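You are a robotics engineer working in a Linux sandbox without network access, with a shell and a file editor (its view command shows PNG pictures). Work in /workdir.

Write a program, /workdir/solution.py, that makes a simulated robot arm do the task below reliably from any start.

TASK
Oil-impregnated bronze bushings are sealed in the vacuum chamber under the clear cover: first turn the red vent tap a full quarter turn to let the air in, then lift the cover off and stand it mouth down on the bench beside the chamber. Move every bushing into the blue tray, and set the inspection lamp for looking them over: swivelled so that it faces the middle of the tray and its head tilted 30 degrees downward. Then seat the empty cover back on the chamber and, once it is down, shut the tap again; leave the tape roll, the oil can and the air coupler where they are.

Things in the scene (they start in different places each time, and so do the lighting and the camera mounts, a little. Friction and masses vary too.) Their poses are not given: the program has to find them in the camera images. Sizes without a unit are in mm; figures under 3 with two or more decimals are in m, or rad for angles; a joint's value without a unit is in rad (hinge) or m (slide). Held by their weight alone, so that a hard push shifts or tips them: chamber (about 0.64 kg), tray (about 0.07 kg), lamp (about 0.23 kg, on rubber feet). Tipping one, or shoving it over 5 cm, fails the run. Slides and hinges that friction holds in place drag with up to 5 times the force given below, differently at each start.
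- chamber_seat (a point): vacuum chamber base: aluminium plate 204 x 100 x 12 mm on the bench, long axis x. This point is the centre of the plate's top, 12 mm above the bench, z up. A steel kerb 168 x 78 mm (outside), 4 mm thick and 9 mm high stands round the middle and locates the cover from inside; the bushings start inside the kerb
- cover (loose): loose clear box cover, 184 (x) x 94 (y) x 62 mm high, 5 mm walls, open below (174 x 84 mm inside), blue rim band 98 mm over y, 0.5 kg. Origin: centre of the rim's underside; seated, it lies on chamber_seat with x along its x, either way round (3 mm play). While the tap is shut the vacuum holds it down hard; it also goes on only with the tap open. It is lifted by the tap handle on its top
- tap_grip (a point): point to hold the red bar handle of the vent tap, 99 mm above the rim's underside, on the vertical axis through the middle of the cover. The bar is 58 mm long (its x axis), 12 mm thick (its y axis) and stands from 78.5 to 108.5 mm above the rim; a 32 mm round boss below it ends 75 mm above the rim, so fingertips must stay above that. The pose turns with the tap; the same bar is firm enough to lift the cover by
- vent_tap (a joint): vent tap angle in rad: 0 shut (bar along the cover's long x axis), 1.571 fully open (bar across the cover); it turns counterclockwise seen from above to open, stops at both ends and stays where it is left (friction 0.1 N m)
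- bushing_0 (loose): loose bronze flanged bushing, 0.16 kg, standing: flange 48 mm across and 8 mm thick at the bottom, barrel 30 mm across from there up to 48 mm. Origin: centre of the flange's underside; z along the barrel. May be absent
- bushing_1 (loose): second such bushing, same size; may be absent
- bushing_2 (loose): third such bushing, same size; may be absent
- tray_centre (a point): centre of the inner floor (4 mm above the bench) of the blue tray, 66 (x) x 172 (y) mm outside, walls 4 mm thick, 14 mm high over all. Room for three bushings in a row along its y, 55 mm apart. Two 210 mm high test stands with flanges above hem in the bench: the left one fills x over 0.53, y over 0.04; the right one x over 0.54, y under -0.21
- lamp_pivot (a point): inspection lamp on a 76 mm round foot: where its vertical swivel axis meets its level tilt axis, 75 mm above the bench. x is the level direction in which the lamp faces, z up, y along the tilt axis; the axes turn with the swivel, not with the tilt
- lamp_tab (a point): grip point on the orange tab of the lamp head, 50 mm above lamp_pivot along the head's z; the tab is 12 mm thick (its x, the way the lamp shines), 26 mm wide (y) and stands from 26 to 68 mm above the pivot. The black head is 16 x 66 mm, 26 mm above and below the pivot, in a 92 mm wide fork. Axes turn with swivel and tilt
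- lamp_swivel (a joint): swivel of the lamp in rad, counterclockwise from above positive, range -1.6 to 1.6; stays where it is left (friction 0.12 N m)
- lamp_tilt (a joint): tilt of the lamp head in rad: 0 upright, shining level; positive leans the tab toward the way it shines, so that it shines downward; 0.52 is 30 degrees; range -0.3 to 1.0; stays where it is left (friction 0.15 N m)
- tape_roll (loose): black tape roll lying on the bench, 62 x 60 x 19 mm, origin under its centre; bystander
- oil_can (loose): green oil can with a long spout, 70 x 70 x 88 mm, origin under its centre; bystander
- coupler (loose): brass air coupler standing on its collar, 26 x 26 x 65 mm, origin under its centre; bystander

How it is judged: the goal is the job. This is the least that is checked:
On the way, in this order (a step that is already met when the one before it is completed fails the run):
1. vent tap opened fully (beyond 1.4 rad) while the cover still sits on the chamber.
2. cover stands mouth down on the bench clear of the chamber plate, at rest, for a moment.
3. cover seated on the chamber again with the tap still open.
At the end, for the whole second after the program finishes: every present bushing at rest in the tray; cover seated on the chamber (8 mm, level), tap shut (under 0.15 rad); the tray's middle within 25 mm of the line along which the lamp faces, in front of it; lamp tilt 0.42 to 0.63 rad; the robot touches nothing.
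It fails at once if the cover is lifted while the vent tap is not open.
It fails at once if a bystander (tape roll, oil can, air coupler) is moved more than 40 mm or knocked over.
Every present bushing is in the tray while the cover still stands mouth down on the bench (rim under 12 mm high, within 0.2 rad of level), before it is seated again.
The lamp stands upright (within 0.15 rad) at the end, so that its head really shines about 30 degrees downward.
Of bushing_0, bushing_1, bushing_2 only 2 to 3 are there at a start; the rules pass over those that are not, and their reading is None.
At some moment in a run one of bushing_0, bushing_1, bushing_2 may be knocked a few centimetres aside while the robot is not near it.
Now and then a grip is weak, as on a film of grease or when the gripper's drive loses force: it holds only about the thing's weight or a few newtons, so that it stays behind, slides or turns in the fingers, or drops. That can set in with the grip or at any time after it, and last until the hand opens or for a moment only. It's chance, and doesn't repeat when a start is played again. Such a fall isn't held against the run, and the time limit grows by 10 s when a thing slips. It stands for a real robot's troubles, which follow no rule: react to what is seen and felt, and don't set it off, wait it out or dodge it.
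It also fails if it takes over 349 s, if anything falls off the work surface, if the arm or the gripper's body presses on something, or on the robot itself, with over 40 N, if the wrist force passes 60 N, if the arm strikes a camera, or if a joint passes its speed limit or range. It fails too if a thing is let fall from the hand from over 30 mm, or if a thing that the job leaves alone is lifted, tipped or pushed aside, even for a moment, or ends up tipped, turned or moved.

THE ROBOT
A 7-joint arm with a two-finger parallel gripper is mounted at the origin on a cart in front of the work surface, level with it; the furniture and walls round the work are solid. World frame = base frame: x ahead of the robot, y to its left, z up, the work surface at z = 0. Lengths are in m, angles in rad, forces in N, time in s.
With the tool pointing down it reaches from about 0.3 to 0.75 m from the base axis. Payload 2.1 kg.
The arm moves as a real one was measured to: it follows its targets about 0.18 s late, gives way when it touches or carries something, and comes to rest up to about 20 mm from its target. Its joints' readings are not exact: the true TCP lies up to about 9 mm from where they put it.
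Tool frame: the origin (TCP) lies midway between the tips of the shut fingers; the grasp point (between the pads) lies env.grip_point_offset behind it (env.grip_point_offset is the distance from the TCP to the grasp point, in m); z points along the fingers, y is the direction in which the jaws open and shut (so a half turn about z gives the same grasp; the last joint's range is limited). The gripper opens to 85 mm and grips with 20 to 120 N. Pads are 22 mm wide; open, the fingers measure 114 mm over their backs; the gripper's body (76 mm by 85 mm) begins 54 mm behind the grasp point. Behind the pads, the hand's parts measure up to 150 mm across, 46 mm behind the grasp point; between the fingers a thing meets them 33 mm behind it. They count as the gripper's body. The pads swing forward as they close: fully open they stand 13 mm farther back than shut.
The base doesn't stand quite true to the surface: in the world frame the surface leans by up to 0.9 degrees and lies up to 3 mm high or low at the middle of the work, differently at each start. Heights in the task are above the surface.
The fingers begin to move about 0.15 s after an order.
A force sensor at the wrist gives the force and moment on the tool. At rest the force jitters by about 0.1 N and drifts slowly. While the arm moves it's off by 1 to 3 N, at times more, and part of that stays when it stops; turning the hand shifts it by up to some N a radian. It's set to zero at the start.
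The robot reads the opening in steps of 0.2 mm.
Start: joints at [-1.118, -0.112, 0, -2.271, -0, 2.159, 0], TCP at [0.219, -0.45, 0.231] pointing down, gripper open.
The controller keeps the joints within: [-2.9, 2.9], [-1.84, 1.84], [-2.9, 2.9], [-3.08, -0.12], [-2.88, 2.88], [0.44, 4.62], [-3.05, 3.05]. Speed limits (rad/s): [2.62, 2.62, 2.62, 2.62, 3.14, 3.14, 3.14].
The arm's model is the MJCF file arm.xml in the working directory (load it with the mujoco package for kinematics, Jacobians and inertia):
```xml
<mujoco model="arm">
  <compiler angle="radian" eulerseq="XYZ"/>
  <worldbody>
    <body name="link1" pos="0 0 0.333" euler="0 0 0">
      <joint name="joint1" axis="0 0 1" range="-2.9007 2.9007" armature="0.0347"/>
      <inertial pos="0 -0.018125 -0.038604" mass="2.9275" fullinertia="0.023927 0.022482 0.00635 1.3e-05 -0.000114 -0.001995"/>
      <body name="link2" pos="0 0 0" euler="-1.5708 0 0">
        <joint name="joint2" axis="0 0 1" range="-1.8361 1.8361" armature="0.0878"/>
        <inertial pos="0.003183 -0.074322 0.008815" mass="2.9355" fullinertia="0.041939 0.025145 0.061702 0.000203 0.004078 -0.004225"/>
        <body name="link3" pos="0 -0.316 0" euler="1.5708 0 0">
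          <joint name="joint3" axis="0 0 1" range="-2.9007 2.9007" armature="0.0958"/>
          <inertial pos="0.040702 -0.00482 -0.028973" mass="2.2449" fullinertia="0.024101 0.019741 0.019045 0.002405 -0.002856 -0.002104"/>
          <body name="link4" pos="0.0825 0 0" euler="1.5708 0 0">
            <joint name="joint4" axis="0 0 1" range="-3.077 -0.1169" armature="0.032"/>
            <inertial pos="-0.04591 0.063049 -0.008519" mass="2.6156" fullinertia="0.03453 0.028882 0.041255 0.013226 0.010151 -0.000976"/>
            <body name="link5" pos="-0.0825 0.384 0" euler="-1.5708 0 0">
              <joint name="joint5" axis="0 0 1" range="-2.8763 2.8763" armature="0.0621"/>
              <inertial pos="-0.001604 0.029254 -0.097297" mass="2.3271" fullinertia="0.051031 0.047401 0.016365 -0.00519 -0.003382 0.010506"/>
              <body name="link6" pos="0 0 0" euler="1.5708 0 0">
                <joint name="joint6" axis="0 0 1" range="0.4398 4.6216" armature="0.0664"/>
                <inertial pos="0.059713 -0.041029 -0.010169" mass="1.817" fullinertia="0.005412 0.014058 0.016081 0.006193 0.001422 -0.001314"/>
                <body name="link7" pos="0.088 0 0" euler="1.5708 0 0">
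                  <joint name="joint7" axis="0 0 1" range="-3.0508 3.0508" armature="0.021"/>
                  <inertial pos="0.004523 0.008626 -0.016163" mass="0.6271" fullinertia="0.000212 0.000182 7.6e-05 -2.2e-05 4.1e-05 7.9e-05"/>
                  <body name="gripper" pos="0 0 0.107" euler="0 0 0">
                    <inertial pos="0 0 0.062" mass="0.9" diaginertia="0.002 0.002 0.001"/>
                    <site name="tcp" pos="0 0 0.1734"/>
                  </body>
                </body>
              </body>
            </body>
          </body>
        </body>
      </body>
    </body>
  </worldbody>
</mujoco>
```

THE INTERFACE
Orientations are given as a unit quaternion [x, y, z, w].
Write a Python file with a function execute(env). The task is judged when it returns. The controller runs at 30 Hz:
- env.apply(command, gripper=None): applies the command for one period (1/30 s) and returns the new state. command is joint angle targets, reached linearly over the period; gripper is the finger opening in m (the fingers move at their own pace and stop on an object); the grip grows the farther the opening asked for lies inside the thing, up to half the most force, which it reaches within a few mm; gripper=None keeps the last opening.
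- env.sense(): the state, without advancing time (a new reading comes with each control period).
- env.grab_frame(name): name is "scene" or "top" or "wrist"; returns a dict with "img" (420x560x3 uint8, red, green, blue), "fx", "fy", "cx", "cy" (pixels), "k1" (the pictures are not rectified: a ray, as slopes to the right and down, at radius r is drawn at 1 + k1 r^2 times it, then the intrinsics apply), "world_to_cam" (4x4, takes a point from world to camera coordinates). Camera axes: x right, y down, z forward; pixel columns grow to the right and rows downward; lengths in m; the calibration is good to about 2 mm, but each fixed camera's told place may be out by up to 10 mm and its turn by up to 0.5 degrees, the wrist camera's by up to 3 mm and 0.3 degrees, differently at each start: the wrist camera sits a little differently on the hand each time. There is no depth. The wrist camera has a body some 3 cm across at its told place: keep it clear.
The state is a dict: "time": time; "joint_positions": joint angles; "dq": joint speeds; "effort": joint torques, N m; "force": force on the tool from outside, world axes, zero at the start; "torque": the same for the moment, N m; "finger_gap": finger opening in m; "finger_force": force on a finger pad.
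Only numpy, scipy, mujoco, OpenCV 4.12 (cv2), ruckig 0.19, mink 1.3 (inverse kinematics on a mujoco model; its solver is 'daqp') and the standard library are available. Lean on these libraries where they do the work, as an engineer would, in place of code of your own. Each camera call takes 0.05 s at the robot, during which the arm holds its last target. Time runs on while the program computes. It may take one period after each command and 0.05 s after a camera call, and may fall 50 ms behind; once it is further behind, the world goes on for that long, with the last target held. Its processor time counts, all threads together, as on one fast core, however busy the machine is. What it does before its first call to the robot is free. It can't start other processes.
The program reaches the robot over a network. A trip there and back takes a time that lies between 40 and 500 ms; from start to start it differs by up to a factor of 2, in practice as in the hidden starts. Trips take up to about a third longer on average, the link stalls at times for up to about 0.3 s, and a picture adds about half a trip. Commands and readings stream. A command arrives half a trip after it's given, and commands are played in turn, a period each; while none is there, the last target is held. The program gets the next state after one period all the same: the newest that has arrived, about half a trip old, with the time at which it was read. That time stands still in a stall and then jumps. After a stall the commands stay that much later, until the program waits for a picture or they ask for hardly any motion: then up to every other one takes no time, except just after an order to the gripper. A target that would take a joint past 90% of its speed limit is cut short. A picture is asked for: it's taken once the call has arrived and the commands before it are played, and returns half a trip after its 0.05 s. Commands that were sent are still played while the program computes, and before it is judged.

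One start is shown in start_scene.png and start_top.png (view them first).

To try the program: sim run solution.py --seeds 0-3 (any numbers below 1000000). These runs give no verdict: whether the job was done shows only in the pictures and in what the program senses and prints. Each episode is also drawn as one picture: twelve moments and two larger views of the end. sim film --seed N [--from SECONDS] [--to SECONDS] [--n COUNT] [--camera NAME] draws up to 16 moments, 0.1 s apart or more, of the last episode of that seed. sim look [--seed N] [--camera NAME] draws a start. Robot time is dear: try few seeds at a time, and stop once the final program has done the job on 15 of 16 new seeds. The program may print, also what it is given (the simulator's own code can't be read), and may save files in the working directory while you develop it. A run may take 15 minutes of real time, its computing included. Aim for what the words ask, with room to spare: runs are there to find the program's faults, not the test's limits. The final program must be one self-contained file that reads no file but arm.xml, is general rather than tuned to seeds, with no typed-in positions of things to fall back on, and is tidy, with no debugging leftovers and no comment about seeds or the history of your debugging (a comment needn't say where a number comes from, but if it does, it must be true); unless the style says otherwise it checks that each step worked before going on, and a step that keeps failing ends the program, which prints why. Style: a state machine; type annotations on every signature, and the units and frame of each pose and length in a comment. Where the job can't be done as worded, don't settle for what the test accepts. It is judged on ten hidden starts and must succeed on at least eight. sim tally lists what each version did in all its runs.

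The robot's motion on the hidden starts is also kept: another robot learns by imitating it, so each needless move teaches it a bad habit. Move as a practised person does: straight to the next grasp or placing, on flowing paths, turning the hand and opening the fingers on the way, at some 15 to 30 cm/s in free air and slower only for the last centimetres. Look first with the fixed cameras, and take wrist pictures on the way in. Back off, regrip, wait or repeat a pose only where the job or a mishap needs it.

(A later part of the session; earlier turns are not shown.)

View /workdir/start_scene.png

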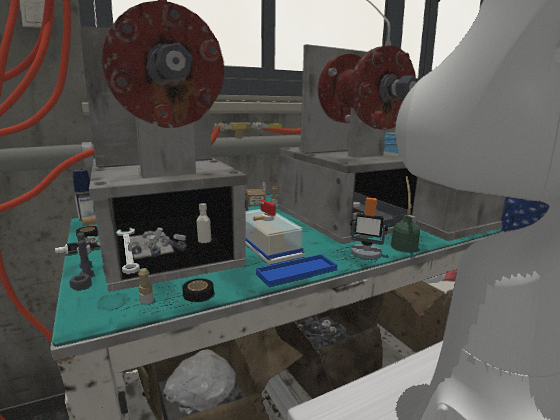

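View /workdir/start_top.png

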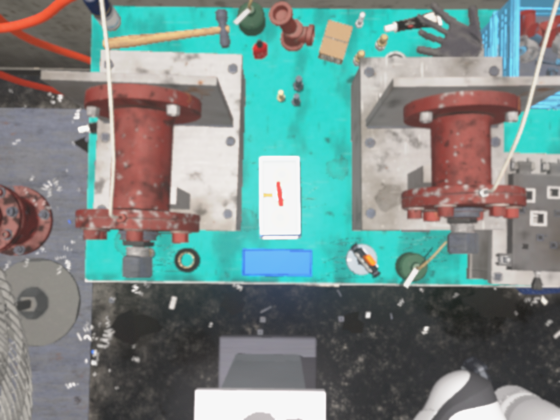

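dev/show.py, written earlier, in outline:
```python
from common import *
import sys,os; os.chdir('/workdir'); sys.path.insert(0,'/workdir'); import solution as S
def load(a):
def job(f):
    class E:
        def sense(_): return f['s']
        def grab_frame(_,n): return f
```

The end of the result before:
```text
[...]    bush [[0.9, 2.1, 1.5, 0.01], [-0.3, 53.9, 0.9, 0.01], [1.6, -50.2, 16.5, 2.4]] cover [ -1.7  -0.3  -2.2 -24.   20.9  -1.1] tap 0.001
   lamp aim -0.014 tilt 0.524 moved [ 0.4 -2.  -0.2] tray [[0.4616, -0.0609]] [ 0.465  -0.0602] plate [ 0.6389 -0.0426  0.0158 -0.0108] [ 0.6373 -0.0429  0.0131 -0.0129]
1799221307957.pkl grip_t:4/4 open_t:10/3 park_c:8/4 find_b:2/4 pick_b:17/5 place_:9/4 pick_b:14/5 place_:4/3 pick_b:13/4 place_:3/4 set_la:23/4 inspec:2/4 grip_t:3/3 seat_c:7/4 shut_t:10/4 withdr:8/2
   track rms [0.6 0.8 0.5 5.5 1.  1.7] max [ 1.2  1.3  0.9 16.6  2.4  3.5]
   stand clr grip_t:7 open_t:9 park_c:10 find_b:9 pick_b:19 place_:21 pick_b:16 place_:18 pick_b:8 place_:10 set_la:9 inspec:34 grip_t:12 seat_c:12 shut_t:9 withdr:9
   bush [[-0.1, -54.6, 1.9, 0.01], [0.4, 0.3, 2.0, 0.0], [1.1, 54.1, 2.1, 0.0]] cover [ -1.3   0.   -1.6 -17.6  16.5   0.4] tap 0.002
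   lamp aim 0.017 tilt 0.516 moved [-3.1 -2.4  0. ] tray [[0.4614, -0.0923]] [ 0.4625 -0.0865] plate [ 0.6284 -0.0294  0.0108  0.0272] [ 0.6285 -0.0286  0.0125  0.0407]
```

```bash
cd /workdir/dev; python show.py 1799221299147 | head -1; python - <<'E'
from show import *
L=load('1799221299147')
for n,i,t,k in L['ev']:
    if n in('pick_bushing','place_bushing','set_lamp'): print(n,t,k['tray'][:4],k['held'],[np.round(b,3).tolist() for b in k['b']])
E
```

View /workdir/pics/a.png

```text
  0.0    0 survey |   0.0    0 grip_tap |   5.3  132 open_tap |   7.4  186 park_cover |   9.9  262 find_bushings |  11.8  306 pick_bushing |  13.9  365 place_bushing |  16.9  440 pick_bushing |  20.5  536 place_bushing |  23.7  618 pick_bushing |  27.5  721 place_bushing |  30.7  808 pick_bushing |  30.7  808 set_lamp |  36.7  977 inspect |  38.4 1017 pick_bushing |  40.0 1050 pick_bushing |  43.3 1130 place_bushing |  45.8 1192 pick_bushing |  45.8 1192 set_lamp |  51.2 1338 inspect |  52.9 1379 pick_bushing |  54.5 1412 set_lamp |  59.2 1536 inspect |  60.9 1577 pick_bushing |  64.2 1655 place_bushing |  66.5 1715 pick_bushing |  66.5 1715 set_lamp |  71.5 1848 inspect |  73.1 1889 grip_tap |  76.8 1980 seat_cover |  80.0 2055 shut_tap |  82.1 2109 withdraw | 
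pick_bushing 11.8333 [ 0.4616 -0.0609  0.001   0.0062] [ 0.0135  0.0012 -0.0863 -1.5919  0.0104  0.1398] [[0.584, -0.039, 0.011, 0.0, 0.007, 0.002], [0.639, -0.05, 0.011, 0.0, 0.005, 0.003], [0.692, -0.051, 0.011, 0.0, 0.009, 0.003]]
place_bushing 13.8917 [ 0.4616 -0.0609  0.001   0.0062] [-0.0013  0.     -0.0202  0.      0.0065  0.    ] [[0.639, -0.05, 0.011, 0.0, 0.005, 0.003], [0.692, -0.051, 0.011, 0.0, 0.009, 0.003]]
pick_bushing 16.8917 [ 0.462  -0.0614  0.0014  0.0049] [-0.0007  0.0005 -0.0179 -0.      0.0087  0.0046] [[0.639, -0.05, 0.011, 0.0, 0.005, 0.003], [0.692, -0.051, 0.011, 0.0, 0.009, 0.003], [0.462, -0.008, 0.005, 0.005, -0.0, 0.0]]
place_bushing 20.5333 [ 0.462  -0.0614  0.0014  0.0049] [-0.0014  0.     -0.0203  0.      0.0078  0.    ] [[0.692, -0.051, 0.011, 0.0, 0.007, 0.005], [0.462, -0.008, 0.005, 0.005, -0.0, 0.0]]
pick_bushing 23.7 [ 0.4646 -0.0616  0.0015 -0.0643] [-0.0015  0.0003 -0.0198  0.      0.0113  0.0032] [[0.692, -0.051, 0.011, 0.0, 0.007, 0.005], [0.462, -0.008, 0.005, 0.005, -0.0, 0.0], [0.461, -0.114, 0.005, -0.064, -0.0, 0.0]]
place_bushing 27.4833 [ 0.4646 -0.0616  0.0015 -0.0643] [-0.0013  0.     -0.0201  0.      0.0088  0.    ] [[0.462, -0.008, 0.005, 0.005, -0.0, 0.0], [0.461, -0.114, 0.005, -0.064, -0.0, 0.0]]
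pick_bushing 30.725 [ 0.4639 -0.0615  0.0016 -0.0721] [-0.0012  0.0004 -0.0182 -0.      0.0009  0.0053] [[0.462, -0.008, 0.005, 0.005, -0.0, 0.0], [0.461, -0.114, 0.005, -0.064, -0.0, 0.0], [0.464, -0.062, 0.006, -0.072, -0.0, 0.0]]
set_lamp 30.725 [ 0.4639 -0.0615  0.0016 -0.0721] [-0.0012  0.0004 -0.0182 -0.      0.0009  0.0053] [[0.462, -0.008, 0.005, 0.005, -0.0, 0.0], [0.461, -0.114, 0.005, -0.064, -0.0, 0.0], [0.464, -0.062, 0.006, -0.072, -0.0, 0.0]]
pick_bushing 38.35 [ 0.464  -0.0615  0.0022 -0.0737] [-0.0012  0.0004 -0.0182 -0.      0.0009  0.0053] [[0.465, -0.06, 0.003, 0.0, 0.006, -0.001], [0.473, 0.025, 0.003, 0.0, 0.011, 0.006], [0.456, -0.107, 0.006, 1.571, 0.155, 0.016]]
pick_bushing 40.0 [ 0.464  -0.0615  0.0022 -0.0737] [-0.0012  0.0004 -0.0182 -0.      0.0009  0.0053] [[0.455, -0.11, 0.017, -2.488, 0.609, 2.77], [0.465, -0.06, 0.003, 0.0, 0.006, -0.001], [0.473, 0.025, 0.003, 0.0, 0.011, 0.006]]
place_bushing 43.2833 [ 0.464  -0.0615  0.0022 -0.0737] [-0.0005  0.     -0.0203  0.      0.0073  0.    ] [[0.465, -0.061, 0.004, 0.0, 0.009, 0.004], [0.455, -0.11, 0.017, -2.488, 0.609, 2.77]]
pick_bushing 45.8167 [ 0.464  -0.0601  0.0017 -0.0725] [-0.0015 -0.0009 -0.0181 -0.      0.0044  0.0042] [[0.465, -0.061, 0.004, 0.0, 0.009, 0.004], [0.455, -0.11, 0.017, -2.488, 0.609, 2.77], [0.468, -0.007, 0.006, -0.073, -0.0, 0.0]]
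set_lamp 45.8167 [ 0.464  -0.0601  0.0017 -0.0725] [-0.0015 -0.0009 -0.0181 -0.      0.0044  0.0042] [[0.465, -0.061, 0.004, 0.0, 0.009, 0.004], [0.455, -0.11, 0.017, -2.488, 0.609, 2.77], [0.468, -0.007, 0.006, -0.073, -0.0, 0.0]]
pick_bushing 52.8667 [ 0.4641 -0.0601  0.0022 -0.0726] [-0.0015 -0.0009 -0.0181 -0.      0.0044  0.0042] [[0.465, -0.06, 0.003, 0.0, 0.007, -0.005], [0.468, -0.004, 0.003, 0.0, 0.01, 0.003], [0.456, -0.107, 0.006, 1.571, 0.154, 0.014]]
set_lamp 54.5167 [ 0.4641 -0.0601  0.0022 -0.0726] [-0.0015 -0.0009 -0.0181 -0.      0.0044  0.0042] [[0.454, -0.11, 0.018, -1.939, 0.741, -2.97], [0.465, -0.06, 0.003, 0.0, 0.007, -0.005], [0.468, -0.004, 0.003, 0.0, 0.01, 0.003]]
pick_bushing 60.875 [ 0.4641 -0.0601  0.0021 -0.073 ] [-0.0015 -0.0009 -0.0181 -0.      0.0044  0.0042] [[0.465, -0.06, 0.004, 0.0, 0.004, -0.004], [0.468, -0.005, 0.003, 0.0, 0.007, 0.003], [0.456, -0.107, 0.006, 1.571, 0.156, 0.011]]
place_bushing 64.225 [ 0.4641 -0.0601  0.0021 -0.073 ] [ 0.0006  0.     -0.0218  0.     -0.1576  0.    ] [[0.465, -0.06, 0.004, 0.0, 0.004, -0.004], [0.468, -0.005, 0.003, 0.0, 0.007, 0.003]]
pick_bushing 66.55 [ 0.4646 -0.0602  0.0021 -0.0594] [ 0.0046 -0.0042 -0.0154  0.     -0.0051 -0.0656] [[0.465, -0.06, 0.004, 0.0, 0.004, -0.004], [0.468, -0.005, 0.003, 0.0, 0.007, 0.003], [0.461, -0.113, 0.006, -0.059, -0.0, 0.0]]
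set_lamp 66.55 [ 0.4646 -0.0602  0.0021 -0.0594] [ 0.0046 -0.0042 -0.0154  0.     -0.0051 -0.0656] [[0.465, -0.06, 0.004, 0.0, 0.004, -0.004], [0.468, -0.005, 0.003, 0.0, 0.007, 0.003], [0.461, -0.113, 0.006, -0.059, -0.0, 0.0]]
```

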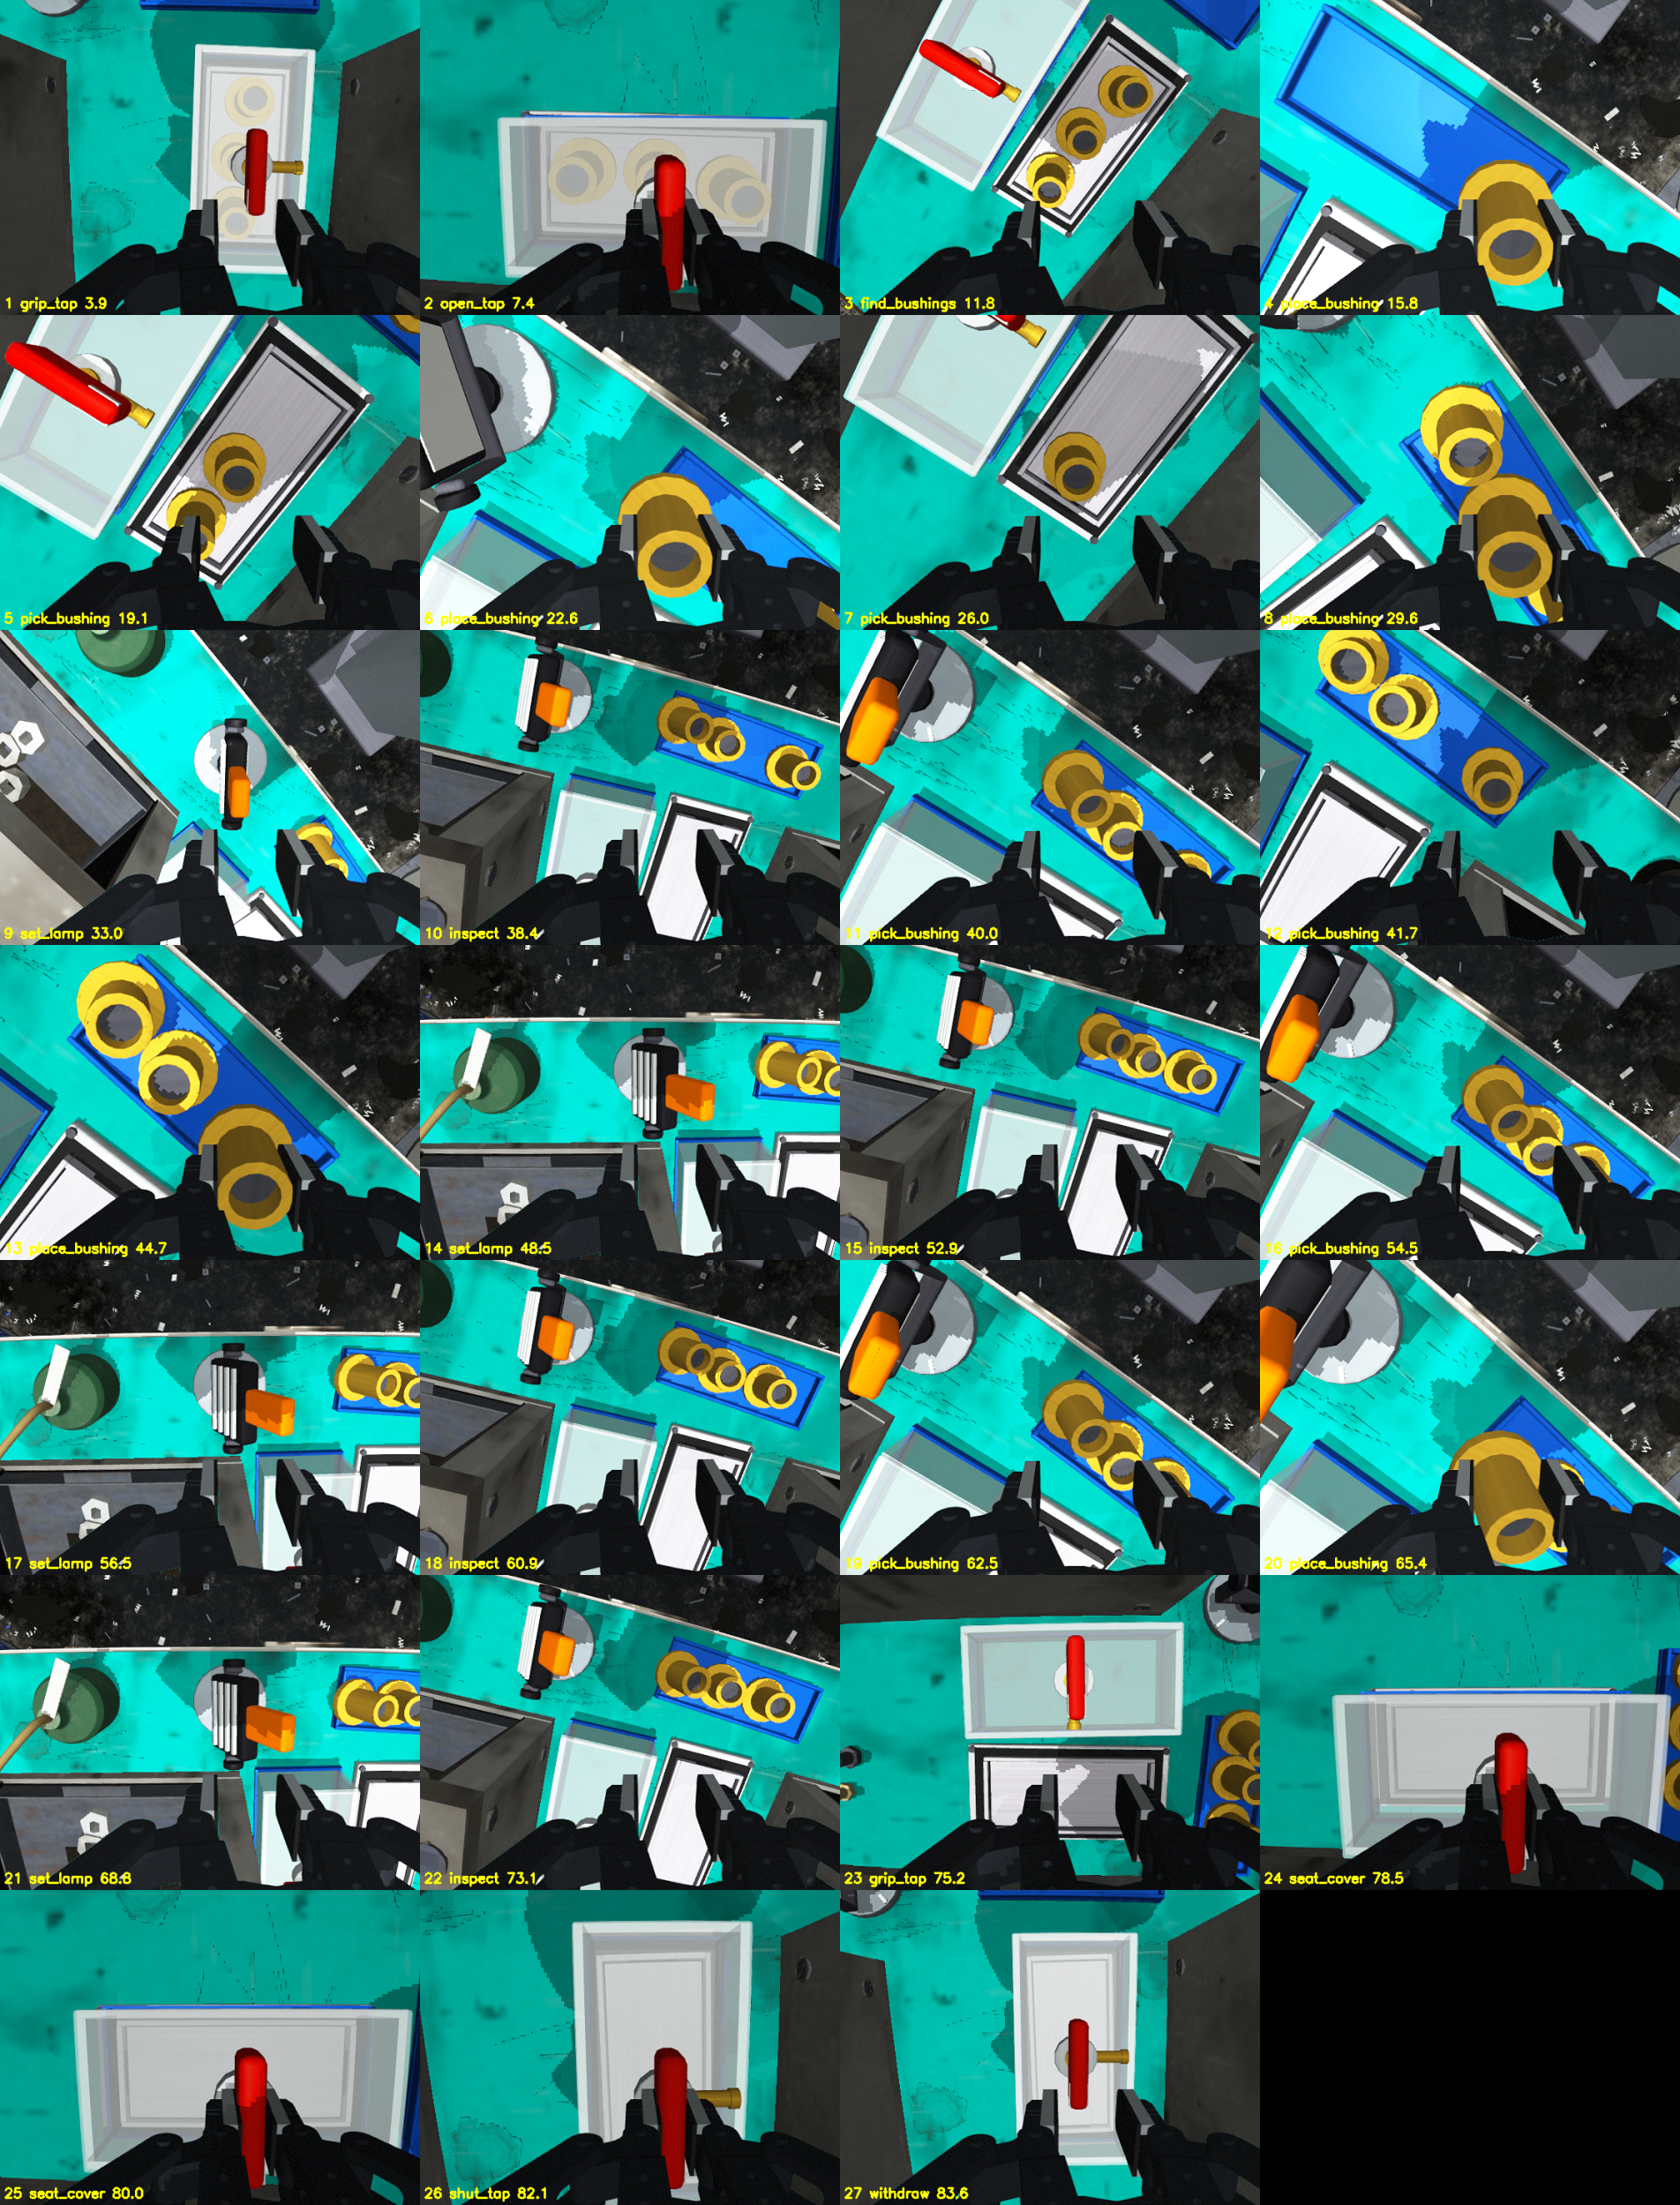

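```bash
cd /workdir; wc -l solution.py; sed -n 1,520p solution.py
```

```bash
cd /workdir; sed -n 520,1100p solution.py | head -c 29000
```

```bash
cd /workdir; cat dev/wrap.py dev/show.py dev/rep.py; ls dev data; sim tally
```

```text
1356 solution.py
"""Vent the vacuum chamber, move its bushings to the tray, aim the lamp and close up again.

Conventions: lengths in m, angles in rad, forces in N, moments in N m, times in s. A pose is the
vector [x, y, z, yaw, pitch, roll], with the turn Rz(yaw) Ry(pitch) Rx(roll), in the world (base)
frame unless its comment says otherwise. The hand frame has its origin at the TCP, z up the
fingers toward the wrist and y along the jaws' travel: with all angles zero the hand points down
and the wrist camera is on the robot's side. Each thing's own frame is the one the task gives.
"""
from __future__ import annotations

from collections import Counter, deque
from collections.abc import Callable, Sequence
from dataclasses import dataclass
from enum import Enum, auto
from functools import cached_property
from typing import Any

import cv2
import mink
import mujoco
import numpy as np
import ruckig
from scipy.ndimage import uniform_filter1d
from scipy.optimize import least_squares

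Array = np.ndarray
Solids = list[Array]  # convex solids, each as its corner points (m)
Watch = Callable[[], bool]  # true when a move must be broken off

# ------------------------------------------------------------------------------------ geometry

UP = np.array([0.0, 0.0, 1.0])


def rotation(yaw: float, pitch: float = 0.0, roll: float = 0.0) -> Array:
    cy, cp, cr = np.cos([yaw, pitch, roll])
    sy, sp, sr = np.sin([yaw, pitch, roll])
    return np.array([[cy * cp, cy * sp * sr - sy * cr, cy * sp * cr + sy * sr],
                     [sy * cp, sy * sp * sr + cy * cr, sy * sp * cr - cy * sr],
                     [-sp, cp * sr, cp * cr]])


def make_pose(x: float = 0.0, y: float = 0.0, z: float = 0.0,
              yaw: float = 0.0, pitch: float = 0.0, roll: float = 0.0) -> Array:
    return np.array([x, y, z, yaw, pitch, roll])


def to_matrix(pose: Array) -> Array:
    matrix = np.eye(4)
    matrix[:3, :3], matrix[:3, 3] = rotation(*pose[3:]), pose[:3]
    return matrix


def to_pose(matrix: Array) -> Array:
    return make_pose(*matrix[:3, 3], np.arctan2(matrix[1, 0], matrix[0, 0]),
                     -np.arcsin(np.clip(matrix[2, 0], -1, 1)),
                     np.arctan2(matrix[2, 1], matrix[2, 2]))


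def compose(frame: Array, local: Array) -> Array:
    """World pose of `local`, a pose in `frame`."""
    return to_pose(to_matrix(frame) @ to_matrix(local))


def inverse(pose: Array) -> Array:
    return to_pose(np.linalg.inv(to_matrix(pose)))


def relative(frame: Array, pose: Array) -> Array:
    """The world pose `pose` as seen in `frame`."""
    return compose(inverse(frame), pose)


def raised(pose: Array, height: float) -> Array:
    """`pose` moved up the world's z by `height` (m)."""
    return pose + make_pose(z=height)


def tilt_of(pose: Array) -> float:
    """Angle (rad) between the pose's z and the world's."""
    return float(np.arccos(np.clip(np.cos(pose[4]) * np.cos(pose[5]), -1, 1)))


def apart(a: Array, b: Array) -> float:
    """Level distance (m) between two poses or points."""
    return float(np.hypot(a[0] - b[0], a[1] - b[1]))


def wrap(angle: float, period: float = 2 * np.pi) -> float:
    return (angle + period / 2) % period - period / 2


def ease(share: float) -> float:
    """A smooth step from 0 to 1 as `share` goes from 0 to 1."""
    share = min(max(share, 0.0), 1.0)
    return share ** 2 * (3 - 2 * share)


def box(length: float, width: float, bottom: float, top: float, radius: float = 0.0) -> Array:
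    """Corner points (m) of a box round the z axis, its edges rounded by `radius`."""
    corners = np.array([[x, y, z] for x in (-length / 2, length / 2)
                        for y in (-width / 2, width / 2) for z in (bottom, top)])
    if not radius:
        return corners
    inward = np.sign(corners.mean(axis=0) - corners) * radius
    normals = np.array([n for n in np.ndindex(2, 2, 2) if any(n)], float)
    return np.vstack([corners + inward * (1 - n / np.linalg.norm(n)) for n in normals])


def ring(radius: float, z: float, count: int = 28) -> Array:
    """Points (m) on a circle round the z axis."""
    angle = np.linspace(0, 2 * np.pi, count, endpoint=False)
    return np.c_[radius * np.cos(angle), radius * np.sin(angle), np.full(count, z)]


def cylinder(radius: float, bottom: float, top: float, count: int = 28) -> Array:
    return np.vstack([ring(radius, bottom, count), ring(radius, top, count)])


def placed(solids: Solids, pose: Array) -> Solids:
    """Solids given in a thing's frame, in the world; angles missing from `pose` are zero."""
    turn = rotation(*pose[3:])
    return [solid @ turn.T + pose[:3] for solid in solids]


# The things' shapes (m), each in its own frame.
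PLATE = [box(0.204, 0.100, -0.012, 0.0, 0.002)]
COVER = [box(0.184, 0.094, 0.0, 0.062), box(0.184, 0.098, 0.0, 0.010)]
BAR = [box(0.058, 0.012, 0.0785, 0.1085, 0.004)]  # cover frame, turned with the tap
FITTINGS = [box(0.036, 0.1, 0.06, 0.085)]  # cover frame: round the tap's brass stem and nozzle
TRAY = [box(0.066, 0.172, 0.0, 0.014)]  # origin on the bench
BUSHING = [cylinder(0.0239, 0.0, 0.008), cylinder(0.015, 0.008, 0.048)]
BORE = [ring(0.0102, 0.048)]  # the mouth of the bushing's hole
LAMP_FRAME = [  # origin at the pivot, turned with the swivel
    cylinder(0.038, -0.072, -0.065), box(0.0115, 0.080, -0.044, -0.038),
    *(box(0.0115, 0.005, -0.044, 0.005) + [0, side * 0.0375, 0] for side in (-1, 1)),
    *(cylinder(0.0086, side * 0.041, side * 0.0456, 12)[:, [0, 2, 1]] for side in (-1, 1))]
LAMP_HEAD = [box(0.016, 0.066, -0.026, 0.026, 0.0045), box(0.020, 0.056, -0.020, 0.020)]
LAMP_TAB = [box(0.012, 0.026, 0.024, 0.068, 0.003)]  # both: origin at the pivot, tilted

# Heights (m) above the bench.
PLATE_TOP, TRAY_FLOOR, TRAY_TOP, PIVOT_HEIGHT = 0.012, 0.004, 0.014, 0.075
KERB_HEIGHT, BUSHING_HEIGHT = 0.009, 0.048  # m above the plate
BAR_WIDTH, BARREL_WIDTH, FLANGE_WIDTH, TAB_WIDTH = 0.012, 0.030, 0.048, 0.012  # m

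LYING = 0.9  # rad of tilt beyond which a bushing doesn't fall back on its flange

# The test stands (m, world): front faces, inner edges of their tops, and their height.
STAND_FRONT, LEFT_STAND, RIGHT_STAND, STAND_TOP = 0.53, 0.046, -0.215, 0.215

# ----------------------------------------------------------------------------------------- arm

PERIOD = 1 / 30  # s
FAST, BRISK, SLOW = 0.25, 0.12, 0.04  # m/s: in free air, near things, the last centimetre
ACCELERATION = 0.7  # m/s^2
SMOOTHING = (5, 5)  # periods: the running means that round a path's corners
TURN_RADIUS = 0.16  # m: a turn of the hand is timed as a path of this length per rad
# Joints 1 to 3 (rad) stay near this posture, whose elbow is swung out to the right: that keeps the
# forearm away from the left stand's flange.
ELBOW_OUT = np.array([-1.0, 1.0, 1.25, 0.0, 0.0, 0.0, 0.0])
FIRM_GRIP = 30.0  # N on a pad
TOOL_FROM_HAND = np.diag([1.0, -1.0, -1.0, 1.0])

# The arm's drive, identified from its torque readings: springs and dampers at the joints and at
# the flange, dry friction, a steady torque error and a weight on the hand that it doesn't allow for.
JOINT_SPRING = np.diag([40.0, 30, 50, 25, 35, 25, 10])  # N m/rad
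JOINT_DAMPER = np.diag([4.15, 6.05, 5.05, 5, 3.05, 2, 1])  # N m s/rad
FLANGE_SPRING = np.diag([400.0, 400, 400, 15, 15, 15])  # N/m, N m/rad
FLANGE_DAMPER = np.diag([39.0, 39, 39, 2.1, 2.1, 2.1])  # N s/m, N m s/rad
FRICTION = np.array([0.70, 1.14, 0.69, 0.97, 0.81, 0.56, 0.50])  # N m
TORQUE_BIAS = np.array([-0.43, -0.32, -0.21, 0.0, -0.02, -0.12, -0.04])  # N m
EXTRA_WEIGHT, EXTRA_WEIGHT_AT = 2.87, np.array([-0.046, -0.010, 0.231])  # N; m, hand frame
INERTIA_FACTOR = 1.1
# True joint angle minus its reading (rad), calibrated from wrist pictures.
JOINT_OFFSET = np.array([0.0, -5.0, 6.6, -3.1, 15.6, -11.9, -2.0]) * 1e-3


@dataclass
class Leg:
    """A straight stretch of a path."""
    goal: Array  # pose
    speed: float = FAST  # m/s
    blend: float = 0.02  # m before the goal at which the path may bend into the next leg


def timed_path(start: Array, legs: Sequence[Leg]) -> Array:
    """Poses, one a period, from rest at `start` along the legs to rest, the corners rounded."""
    corners = np.array([start, *(leg.goal for leg in legs)])
    lengths = [max(np.linalg.norm(step[:3]), TURN_RADIUS * np.abs(step[3:]).max(), 1e-4)
               for step in np.diff(corners, axis=0)]
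    lag = sum(width - 1 for width in SMOOTHING)  # periods
    passing = [0.0, *(min(a.speed, b.speed, 2 * a.blend / (lag * PERIOD))
                      for a, b in zip(legs, legs[1:])), 0.0]  # m/s at each corner
    gains = 1.9 * ACCELERATION * np.array(lengths)  # m^2/s^2: what each leg can change speed^2 by
    for i in range(1, len(legs)):
        passing[i] = min(passing[i], np.sqrt(passing[i - 1] ** 2 + gains[i - 1]))
    for i in range(len(legs) - 1, 0, -1):
        passing[i] = min(passing[i], np.sqrt(passing[i + 1] ** 2 + gains[i]))

    poses, time = [start] * lag, PERIOD
    for i, leg in enumerate(legs):
        request, trajectory = ruckig.InputParameter(1), ruckig.Trajectory(1)
        request.current_velocity, request.target_velocity = [passing[i]], [passing[i + 1]]
        request.target_position = [lengths[i]]
        request.max_velocity, request.max_acceleration = [leg.speed], [ACCELERATION]
        ruckig.Ruckig(1).calculate(request, trajectory)
        while time < trajectory.duration:
            share = trajectory.at_time(time)[0][0] / lengths[i]
            poses.append(corners[i] + share * (corners[i + 1] - corners[i]))
            time += PERIOD
        time -= trajectory.duration
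    path = np.array(poses + [corners[-1]] * lag)
    for width in SMOOTHING:
        path = uniform_filter1d(path, width, axis=0, mode="nearest")
    return path[lag // 2:len(path) - lag // 2 + 1]


class Arm:
    """Streams hand poses to the soft arm, leading its lag, friction and load."""

    def __init__(self, env: Any, model: mujoco.MjModel) -> None:
        self.env, self.model, self.data = env, model, mujoco.MjData(model)
        self.configuration = mink.Configuration(model)
        self.reach = mink.FrameTask("tcp", "site", position_cost=1.0, orientation_cost=0.3)
        self.elbow = mink.PostureTask(model, cost=0.0)
        self.limits = [mink.ConfigurationLimit(model, min_distance_from_limits=0.05)]
        self.state: dict[str, Any] = env.sense()
        self.opening: float | None = None  # m, asked of the fingers
        self.push = np.zeros(3)  # N, world: force the hand is to exert
        self.push_point = np.zeros(3)  # m, hand frame: where it acts
        self.pushing = np.zeros(3)  # N, world: `push`, ramped
        self.forces = deque([np.zeros(3)], maxlen=3)  # N, world: the latest readings
        self.ticks = 0
        self.command = self.state["joint_positions"] + JOINT_OFFSET  # rad, true joint angles
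        self.configuration.update(self.command)
        self.give_in()

    def hand_at(self, joints: Array) -> Array:
        """Hand pose for true joint angles (rad)."""
        self.data.qpos[:] = joints
        mujoco.mj_kinematics(self.model, self.data)
        tool = np.eye(4)
        tool[:3, :3], tool[:3, 3] = self.data.site_xmat[0].reshape(3, 3), self.data.site_xpos[0]
        return to_pose(tool @ TOOL_FROM_HAND)

    @property
    def hand(self) -> Array:
        """Measured hand pose."""
        return self.hand_at(self.state["joint_positions"] + JOINT_OFFSET)

    @property
    def gap(self) -> float:
        """Measured finger opening (m)."""
        return self.state["finger_gap"]

    @property
    def force(self) -> Array:
        """Force (N, world) on the tool, without single spikes."""
        return np.median(self.forces, axis=0)

    def solve(self, target: Array) -> Array:
        """True joint angles (rad) for the hand pose `target`, which lies near the last one."""
        # At first joint 3 alone leads the elbow out: the shoulder starts near its singularity.
        swing, rest = ease(self.ticks * PERIOD / 3.0), ease((self.ticks * PERIOD - 1.9) / 1.2)
        self.elbow.set_target(ELBOW_OUT * [1, 1, swing, 0, 0, 0, 0])
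        self.elbow.set_cost(0.004 * np.array([rest, 1.3 * rest, 1, 0, 0, 0, 0]))
        self.reach.set_target(mink.SE3.from_matrix(to_matrix(target) @ TOOL_FROM_HAND))
        for _ in range(2):
            velocity = mink.solve_ik(self.configuration, [self.reach, self.elbow], PERIOD,
                                     "daqp", damping=1e-7, limits=self.limits)
            self.configuration.integrate_inplace(velocity, PERIOD)
        return self.configuration.q.copy()

    def give_in(self) -> None:
        """Take the measured pose for the target, so that the arm stops straining."""
        self.target = self.hand  # hand pose, planned
        self.joints = self.solve(self.target)  # rad, planned
        self.speeds = np.zeros(7)  # rad/s, planned
        self.sliding = np.zeros(7)  # -1 to 1: the way each joint last moved
        self.fading: Array | None = None  # rad: the step this makes in the command, eased out

    def step(self, target: Array) -> None:
        """Command the hand pose `target` for one period."""
        self.target, self.ticks = target, self.ticks + 1
        joints = self.solve(target)
        command = joints + self.lead(joints)
        self.fading = 0.75 * (self.command - command if self.fading is None else self.fading)
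        self.command = command + self.fading
        self.state = self.env.apply(self.command - JOINT_OFFSET, self.opening)
        self.forces.append(self.state["force"])

    def lead(self, joints: Array) -> Array:
        """How far (rad) the command must lie beyond `joints` for the arm to follow the plan."""
        speeds = (joints - self.joints) / PERIOD
        accelerations = (speeds - self.speeds) / PERIOD
        self.sliding = np.clip(self.sliding + np.clip(speeds / 0.02, -0.5, 0.5), -1, 1)
        self.joints, self.speeds = joints, speeds
        change = self.push - self.pushing
        self.pushing += change * min(0.35, 3.0 / max(np.linalg.norm(change), 1e-9))

        model, data, gripper = self.model, self.data, self.model.body("gripper").id
        data.qpos[:] = joints
        mujoco.mj_forward(model, data)
        flange, point, inertia = np.zeros((6, 7)), np.zeros((3, 7)), np.zeros(7)
        mujoco.mj_jacBody(model, data, flange[:3], flange[3:], gripper)
        mujoco.mj_mulM(model, data, inertia, accelerations)
        torque = (INERTIA_FACTOR * inertia + FRICTION * self.sliding + TORQUE_BIAS
                  + (JOINT_DAMPER + flange.T @ FLANGE_DAMPER @ flange) @ speeds)
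        for force, place in ((self.pushing, self.push_point), (EXTRA_WEIGHT * UP, EXTRA_WEIGHT_AT)):
            mujoco.mj_jac(model, data, point, None, placed([place], self.target)[0], gripper)
            torque += point.T @ force
        return np.linalg.solve(JOINT_SPRING + flange.T @ FLANGE_SPRING @ flange, torque)

    def follow(self, path: Array, watch: Watch | None = None) -> bool:
        """Run through hand poses, one a period; brake and return False if `watch` objects."""
        for index, pose in enumerate(path):
            self.step(pose)
            if watch is not None and watch():
                for at in index + np.cumsum(np.linspace(1, 0, 8)[1:]):
                    self.step(np.array([np.interp(at, range(len(path)), c) for c in path.T]))
                return False
        return True

    def travel(self, *legs: Leg, watch: Watch | None = None) -> bool:
        return self.follow(timed_path(self.target, legs), watch)

    def hold(self, duration: float) -> None:
        for _ in range(round(duration / PERIOD)):
            self.step(self.target)

    def grip(self, width: float, *legs: Leg) -> bool:
        """Go along the legs and close on a thing `width` (m) thick; tell if it is firmly held."""
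        path = timed_path(self.target, legs)
        self.follow(path[:-4])
        self.opening = width - 0.010  # ordered early, as the fingers are slow to start
        self.follow(path[-4:])
        open_gap, stopped = self.gap, 0
        for _ in range(45):
            before = self.state
            self.step(self.target)
            if self.state["time"] > before["time"]:
                stopped += abs(self.gap - before["finger_gap"]) < 5e-4 < open_gap - self.gap
            if self.state["finger_force"] > FIRM_GRIP or stopped >= 4:
                break
        return abs(self.gap - width) < 0.004 and self.state["finger_force"] > FIRM_GRIP

    def release(self, opening: float) -> None:
        """Stop pushing and open the fingers to `opening` (m), or wider if they are pried apart."""
        self.push, self.opening = np.zeros(3), min(max(opening, self.gap + 0.012), 0.085)
        self.hold(0.23)


# -------------------------------------------------------------------------------------- vision

@dataclass
class Outline:
    """Edge points of one picture and the solids whose silhouette should explain them."""
    view: View
    edges: Array  # rows of rectified position (px from the centre) and outward unit normal
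    solids: Callable[[Array], Solids]  # world solids (m) for a parameter vector


class View:
    """One picture with its camera model and colour classes."""

    def __init__(self, frame: dict[str, Any], camera: Array, hand: Array | None = None,
                 gap: float = 0.0) -> None:
        self.camera = camera  # 4x4, camera to world (m)
        self.hand, self.gap = hand, gap  # hand pose and opening (m), for a wrist picture
        self.focal = np.array([frame["fx"], frame["fy"]])  # px
        self.centre = np.array([frame["cx"], frame["cy"]])  # px
        self.k1: float = frame["k1"]
        hue, colour, self.light = cv2.split(cv2.cvtColor(frame["img"], cv2.COLOR_RGB2HSV))
        self.bench = (hue > 72) & (hue < 96) & (colour > 110) & (self.light > 35)
        self.blue = (hue >= 96) & (hue < 125) & (colour > 80) & (self.light > 50)
        self.red = ((hue < 6) | (hue > 170)) & (colour > 120) & (self.light > 50)
        warm = (hue >= 6) & (hue < 36)
        self.orange = warm & (colour > 140) & (self.light > 70)
        self.bronze = warm & (colour > 90) & (self.light > 45)

    @cached_property
    def hidden(self) -> Array:
        """Pixels that the gripper may cover."""
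        mask = np.zeros(self.light.shape, np.uint8)
        if self.hand is not None:
            back = 0.013 * (self.gap / 0.085) ** 2  # m that the pads have swung back
            for side in (-1, 1):
                pad = box(0.022, 0.011, back - 0.001, 0.045) + [0, side * (self.gap / 2 + 0.0035), 0]
                link = box(0.022, 0.019, back + 0.012, 0.06) + [0, side * (self.gap / 2 + 0.010), 0]
                mask |= self.silhouette(placed([pad, link], self.hand))
            mask[312:] = 1
        return mask > 0

    def rectified(self, points: Array) -> Array:
        """World points (m) in an undistorted picture (px from the centre)."""
        local = (points - self.camera[:3, 3]) @ self.camera[:3, :3]
        return local[..., :2] / np.maximum(local[..., 2:], 1e-3) * self.focal

    def pixels(self, points: Array) -> Array:
        """World points (m) as column and row of the picture."""
        slope = self.rectified(points) / self.focal
        squared = np.minimum((slope ** 2).sum(axis=-1, keepdims=True), 2.0)
        return slope * (1 + self.k1 * squared) * self.focal + self.centre

    def undistorted(self, pixels: Array) -> Array:
        drawn = slope = (pixels - self.centre) / self.focal
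        for _ in range(5):
            slope = drawn / (1 + self.k1 * (slope ** 2).sum(axis=-1, keepdims=True))
        return slope * self.focal

    def on_level(self, mask: Array, z: float) -> Array:
        """World points (m) at which the rays of the mask's pixels meet the height `z` (m)."""
        slopes = self.undistorted(np.argwhere(mask)[:, ::-1]) / self.focal
        rays = np.c_[slopes, np.ones(len(slopes))] @ self.camera[:3, :3].T
        return self.camera[:3, 3] + rays * (z - self.camera[2, 3]) / rays[:, 2:]

    def blobs(self, mask: Array, z: float, least: int) -> list[Array]:
        """The mask's patches of at least `least` pixels, largest first, as `on_level` points."""
        _, labels, stats, _ = cv2.connectedComponentsWithStats(mask.astype(np.uint8))
        areas = stats[1:, cv2.CC_STAT_AREA]
        return [self.on_level(labels == i + 1, z) for i in np.argsort(-areas) if areas[i] >= least]

    def silhouette(self, solids: Solids) -> Array:
        mask = np.zeros(self.light.shape, np.uint8)
        for solid in solids:
            corners = np.rint(np.clip(self.pixels(solid), -5000, 5000)).astype(np.int32)
            cv2.fillConvexPoly(mask, cv2.convexHull(corners), 1)
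        return mask > 0

    def edges(self, inside: Array, outside: Array | None = None, fingers: bool = False) -> Array:
        """The border of `inside` (toward `outside` only, if given), as in `Outline.edges`."""
        kernel = np.ones((3, 3), np.uint8)
        mask = cv2.morphologyEx(inside.astype(np.uint8), cv2.MORPH_OPEN, kernel)
        mask = cv2.morphologyEx(mask, cv2.MORPH_CLOSE, kernel)
        contours, _ = cv2.findContours(mask, cv2.RETR_LIST, cv2.CHAIN_APPROX_NONE)
        points = np.vstack([np.zeros((0, 2), int), *(c[::2, 0] for c in contours if len(c) > 30)])
        points = points[np.all((points > 3) & (points < np.array(mask.shape[::-1]) - 4), axis=1)]
        column, row = points.T
        soft = cv2.GaussianBlur(mask.astype(np.float32), (7, 7), 1.5)
        normals = np.c_[soft[row, column - 1] - soft[row, column + 1],
                        soft[row - 1, column] - soft[row + 1, column]]
        normals /= np.linalg.norm(normals, axis=1, keepdims=True) + 1e-9
        keep = fingers | ~self.hidden[row, column]
        if outside is not None:
            beyond = np.rint(points + 2.5 * normals).astype(int)
            keep &= outside[beyond[:, 1], beyond[:, 0]]
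        border = points + 0.5 * normals * np.abs(normals).max(axis=1, keepdims=True)
        return np.c_[self.undistorted(border), normals][keep]

    @cached_property
    def against_bench(self) -> Array:
        """Edges of everything that stands out from the bench."""
        return self.edges(~self.bench)

    @cached_property
    def bronze_edges(self) -> Array:
        return self.edges(self.bronze)

    def misfit(self, edges: Array, solids: Solids) -> tuple[Array, Array]:
        """Each edge point's signed distance (px) from the solids' silhouette, and its normal."""
        distance, normal = np.full(len(edges), np.inf), np.zeros((len(edges), 2))
        for solid in solids:
            hull = self.rectified(solid)
            hull = hull[cv2.convexHull(hull.astype(np.float32), returnPoints=False)[:, 0]]
            sides = np.concatenate([hull[1:], hull[:1]]) - hull
            outward = sides[:, ::-1] * [1, -1] / (np.hypot(*sides.T)[:, None] + 1e-12)
            beyond = edges[:, :2] @ outward.T - (hull * outward).sum(axis=1)
            side = beyond.argmax(axis=1)
            beyond = beyond[np.arange(len(edges)), side]
            nearer = beyond < distance
            distance[nearer], normal[nearer] = beyond[nearer], outward[side[nearer]]
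        return distance, normal

    def matching(self, edges: Array, solids: Solids, gate: float) -> Array:
        """The edge points that run along the solids' silhouette within `gate` (px)."""
        distance, normal = self.misfit(edges, solids)
        return edges[(np.abs(distance) < gate) & ((normal * edges[:, 2:]).sum(axis=1) > 0.8)]


def fit(outlines: Sequence[Outline], guess: Array, spread: Sequence[float],
        gates: Sequence[float] = (20, 6, 2.5)) -> tuple[Array, list[int]]:
    """Parameters, within about `spread` of `guess`, that lay the silhouettes on the edges.

    Edge points are chosen afresh within each of the `gates` (px). Also returns how many points
    of each outline the result explains.
    """
    scale, shift = np.array(spread), np.zeros(len(spread))

    def residuals(trial: Array, chosen: list[Array], softness: float) -> Array:
        distance = np.concatenate([o.view.misfit(edges, o.solids(guess + trial * scale))[0]
                                   for o, edges in zip(outlines, chosen)]) / softness
        return np.r_[np.sign(distance) * softness * np.sqrt(np.log1p(distance ** 2)), trial]

    def matches(gate: float) -> list[Array]:
        return [o.view.matching(o.edges, o.solids(guess + shift * scale), gate) for o in outlines]

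    for gate in gates:
        chosen = [edges[::1 + len(edges) // 200] for edges in matches(gate)]
        shift = least_squares(residuals, shift, args=(chosen, gate / 3), method="lm",
                              x_scale=1.0, max_nfev=6, xtol=1e-3, ftol=1e-2).x
    return guess + shift * scale, [len(edges) for edges in matches(1.5)]


def rectangle(points: Array) -> tuple[Array, Array]:
    """The rectangle round level world points: its pose, x along its length, and its sides (m)."""
    (x, y), (a, b), degrees = cv2.minAreaRect(points[:, :2].astype(np.float32))
    yaw = np.radians(degrees) + (np.pi / 2 if a < b else 0)
    return make_pose(x, y, points[0, 2], wrap(yaw, np.pi)), np.array([max(a, b), min(a, b)])


def within_reach(pose: Array) -> bool:
    """Whether a pose lies over the free part of the bench that the arm can work on."""
    x, y = pose[:2]
    return 0.39 < x < 0.78 and abs(y) < 0.45 and (x < STAND_FRONT or RIGHT_STAND < y < LEFT_STAND)


def camera_shift(view: View) -> Array | None:
    """How far (m, hand frame) the wrist camera sits from its told place, by the fingertips."""
    edges = view.edges((view.light < 200) & ~view.bench & ~view.red & ~view.orange, fingers=True)
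    tip_row = view.rectified(placed([np.array([-0.009, 0.0, 0.0])], view.hand)[0])[1]
```

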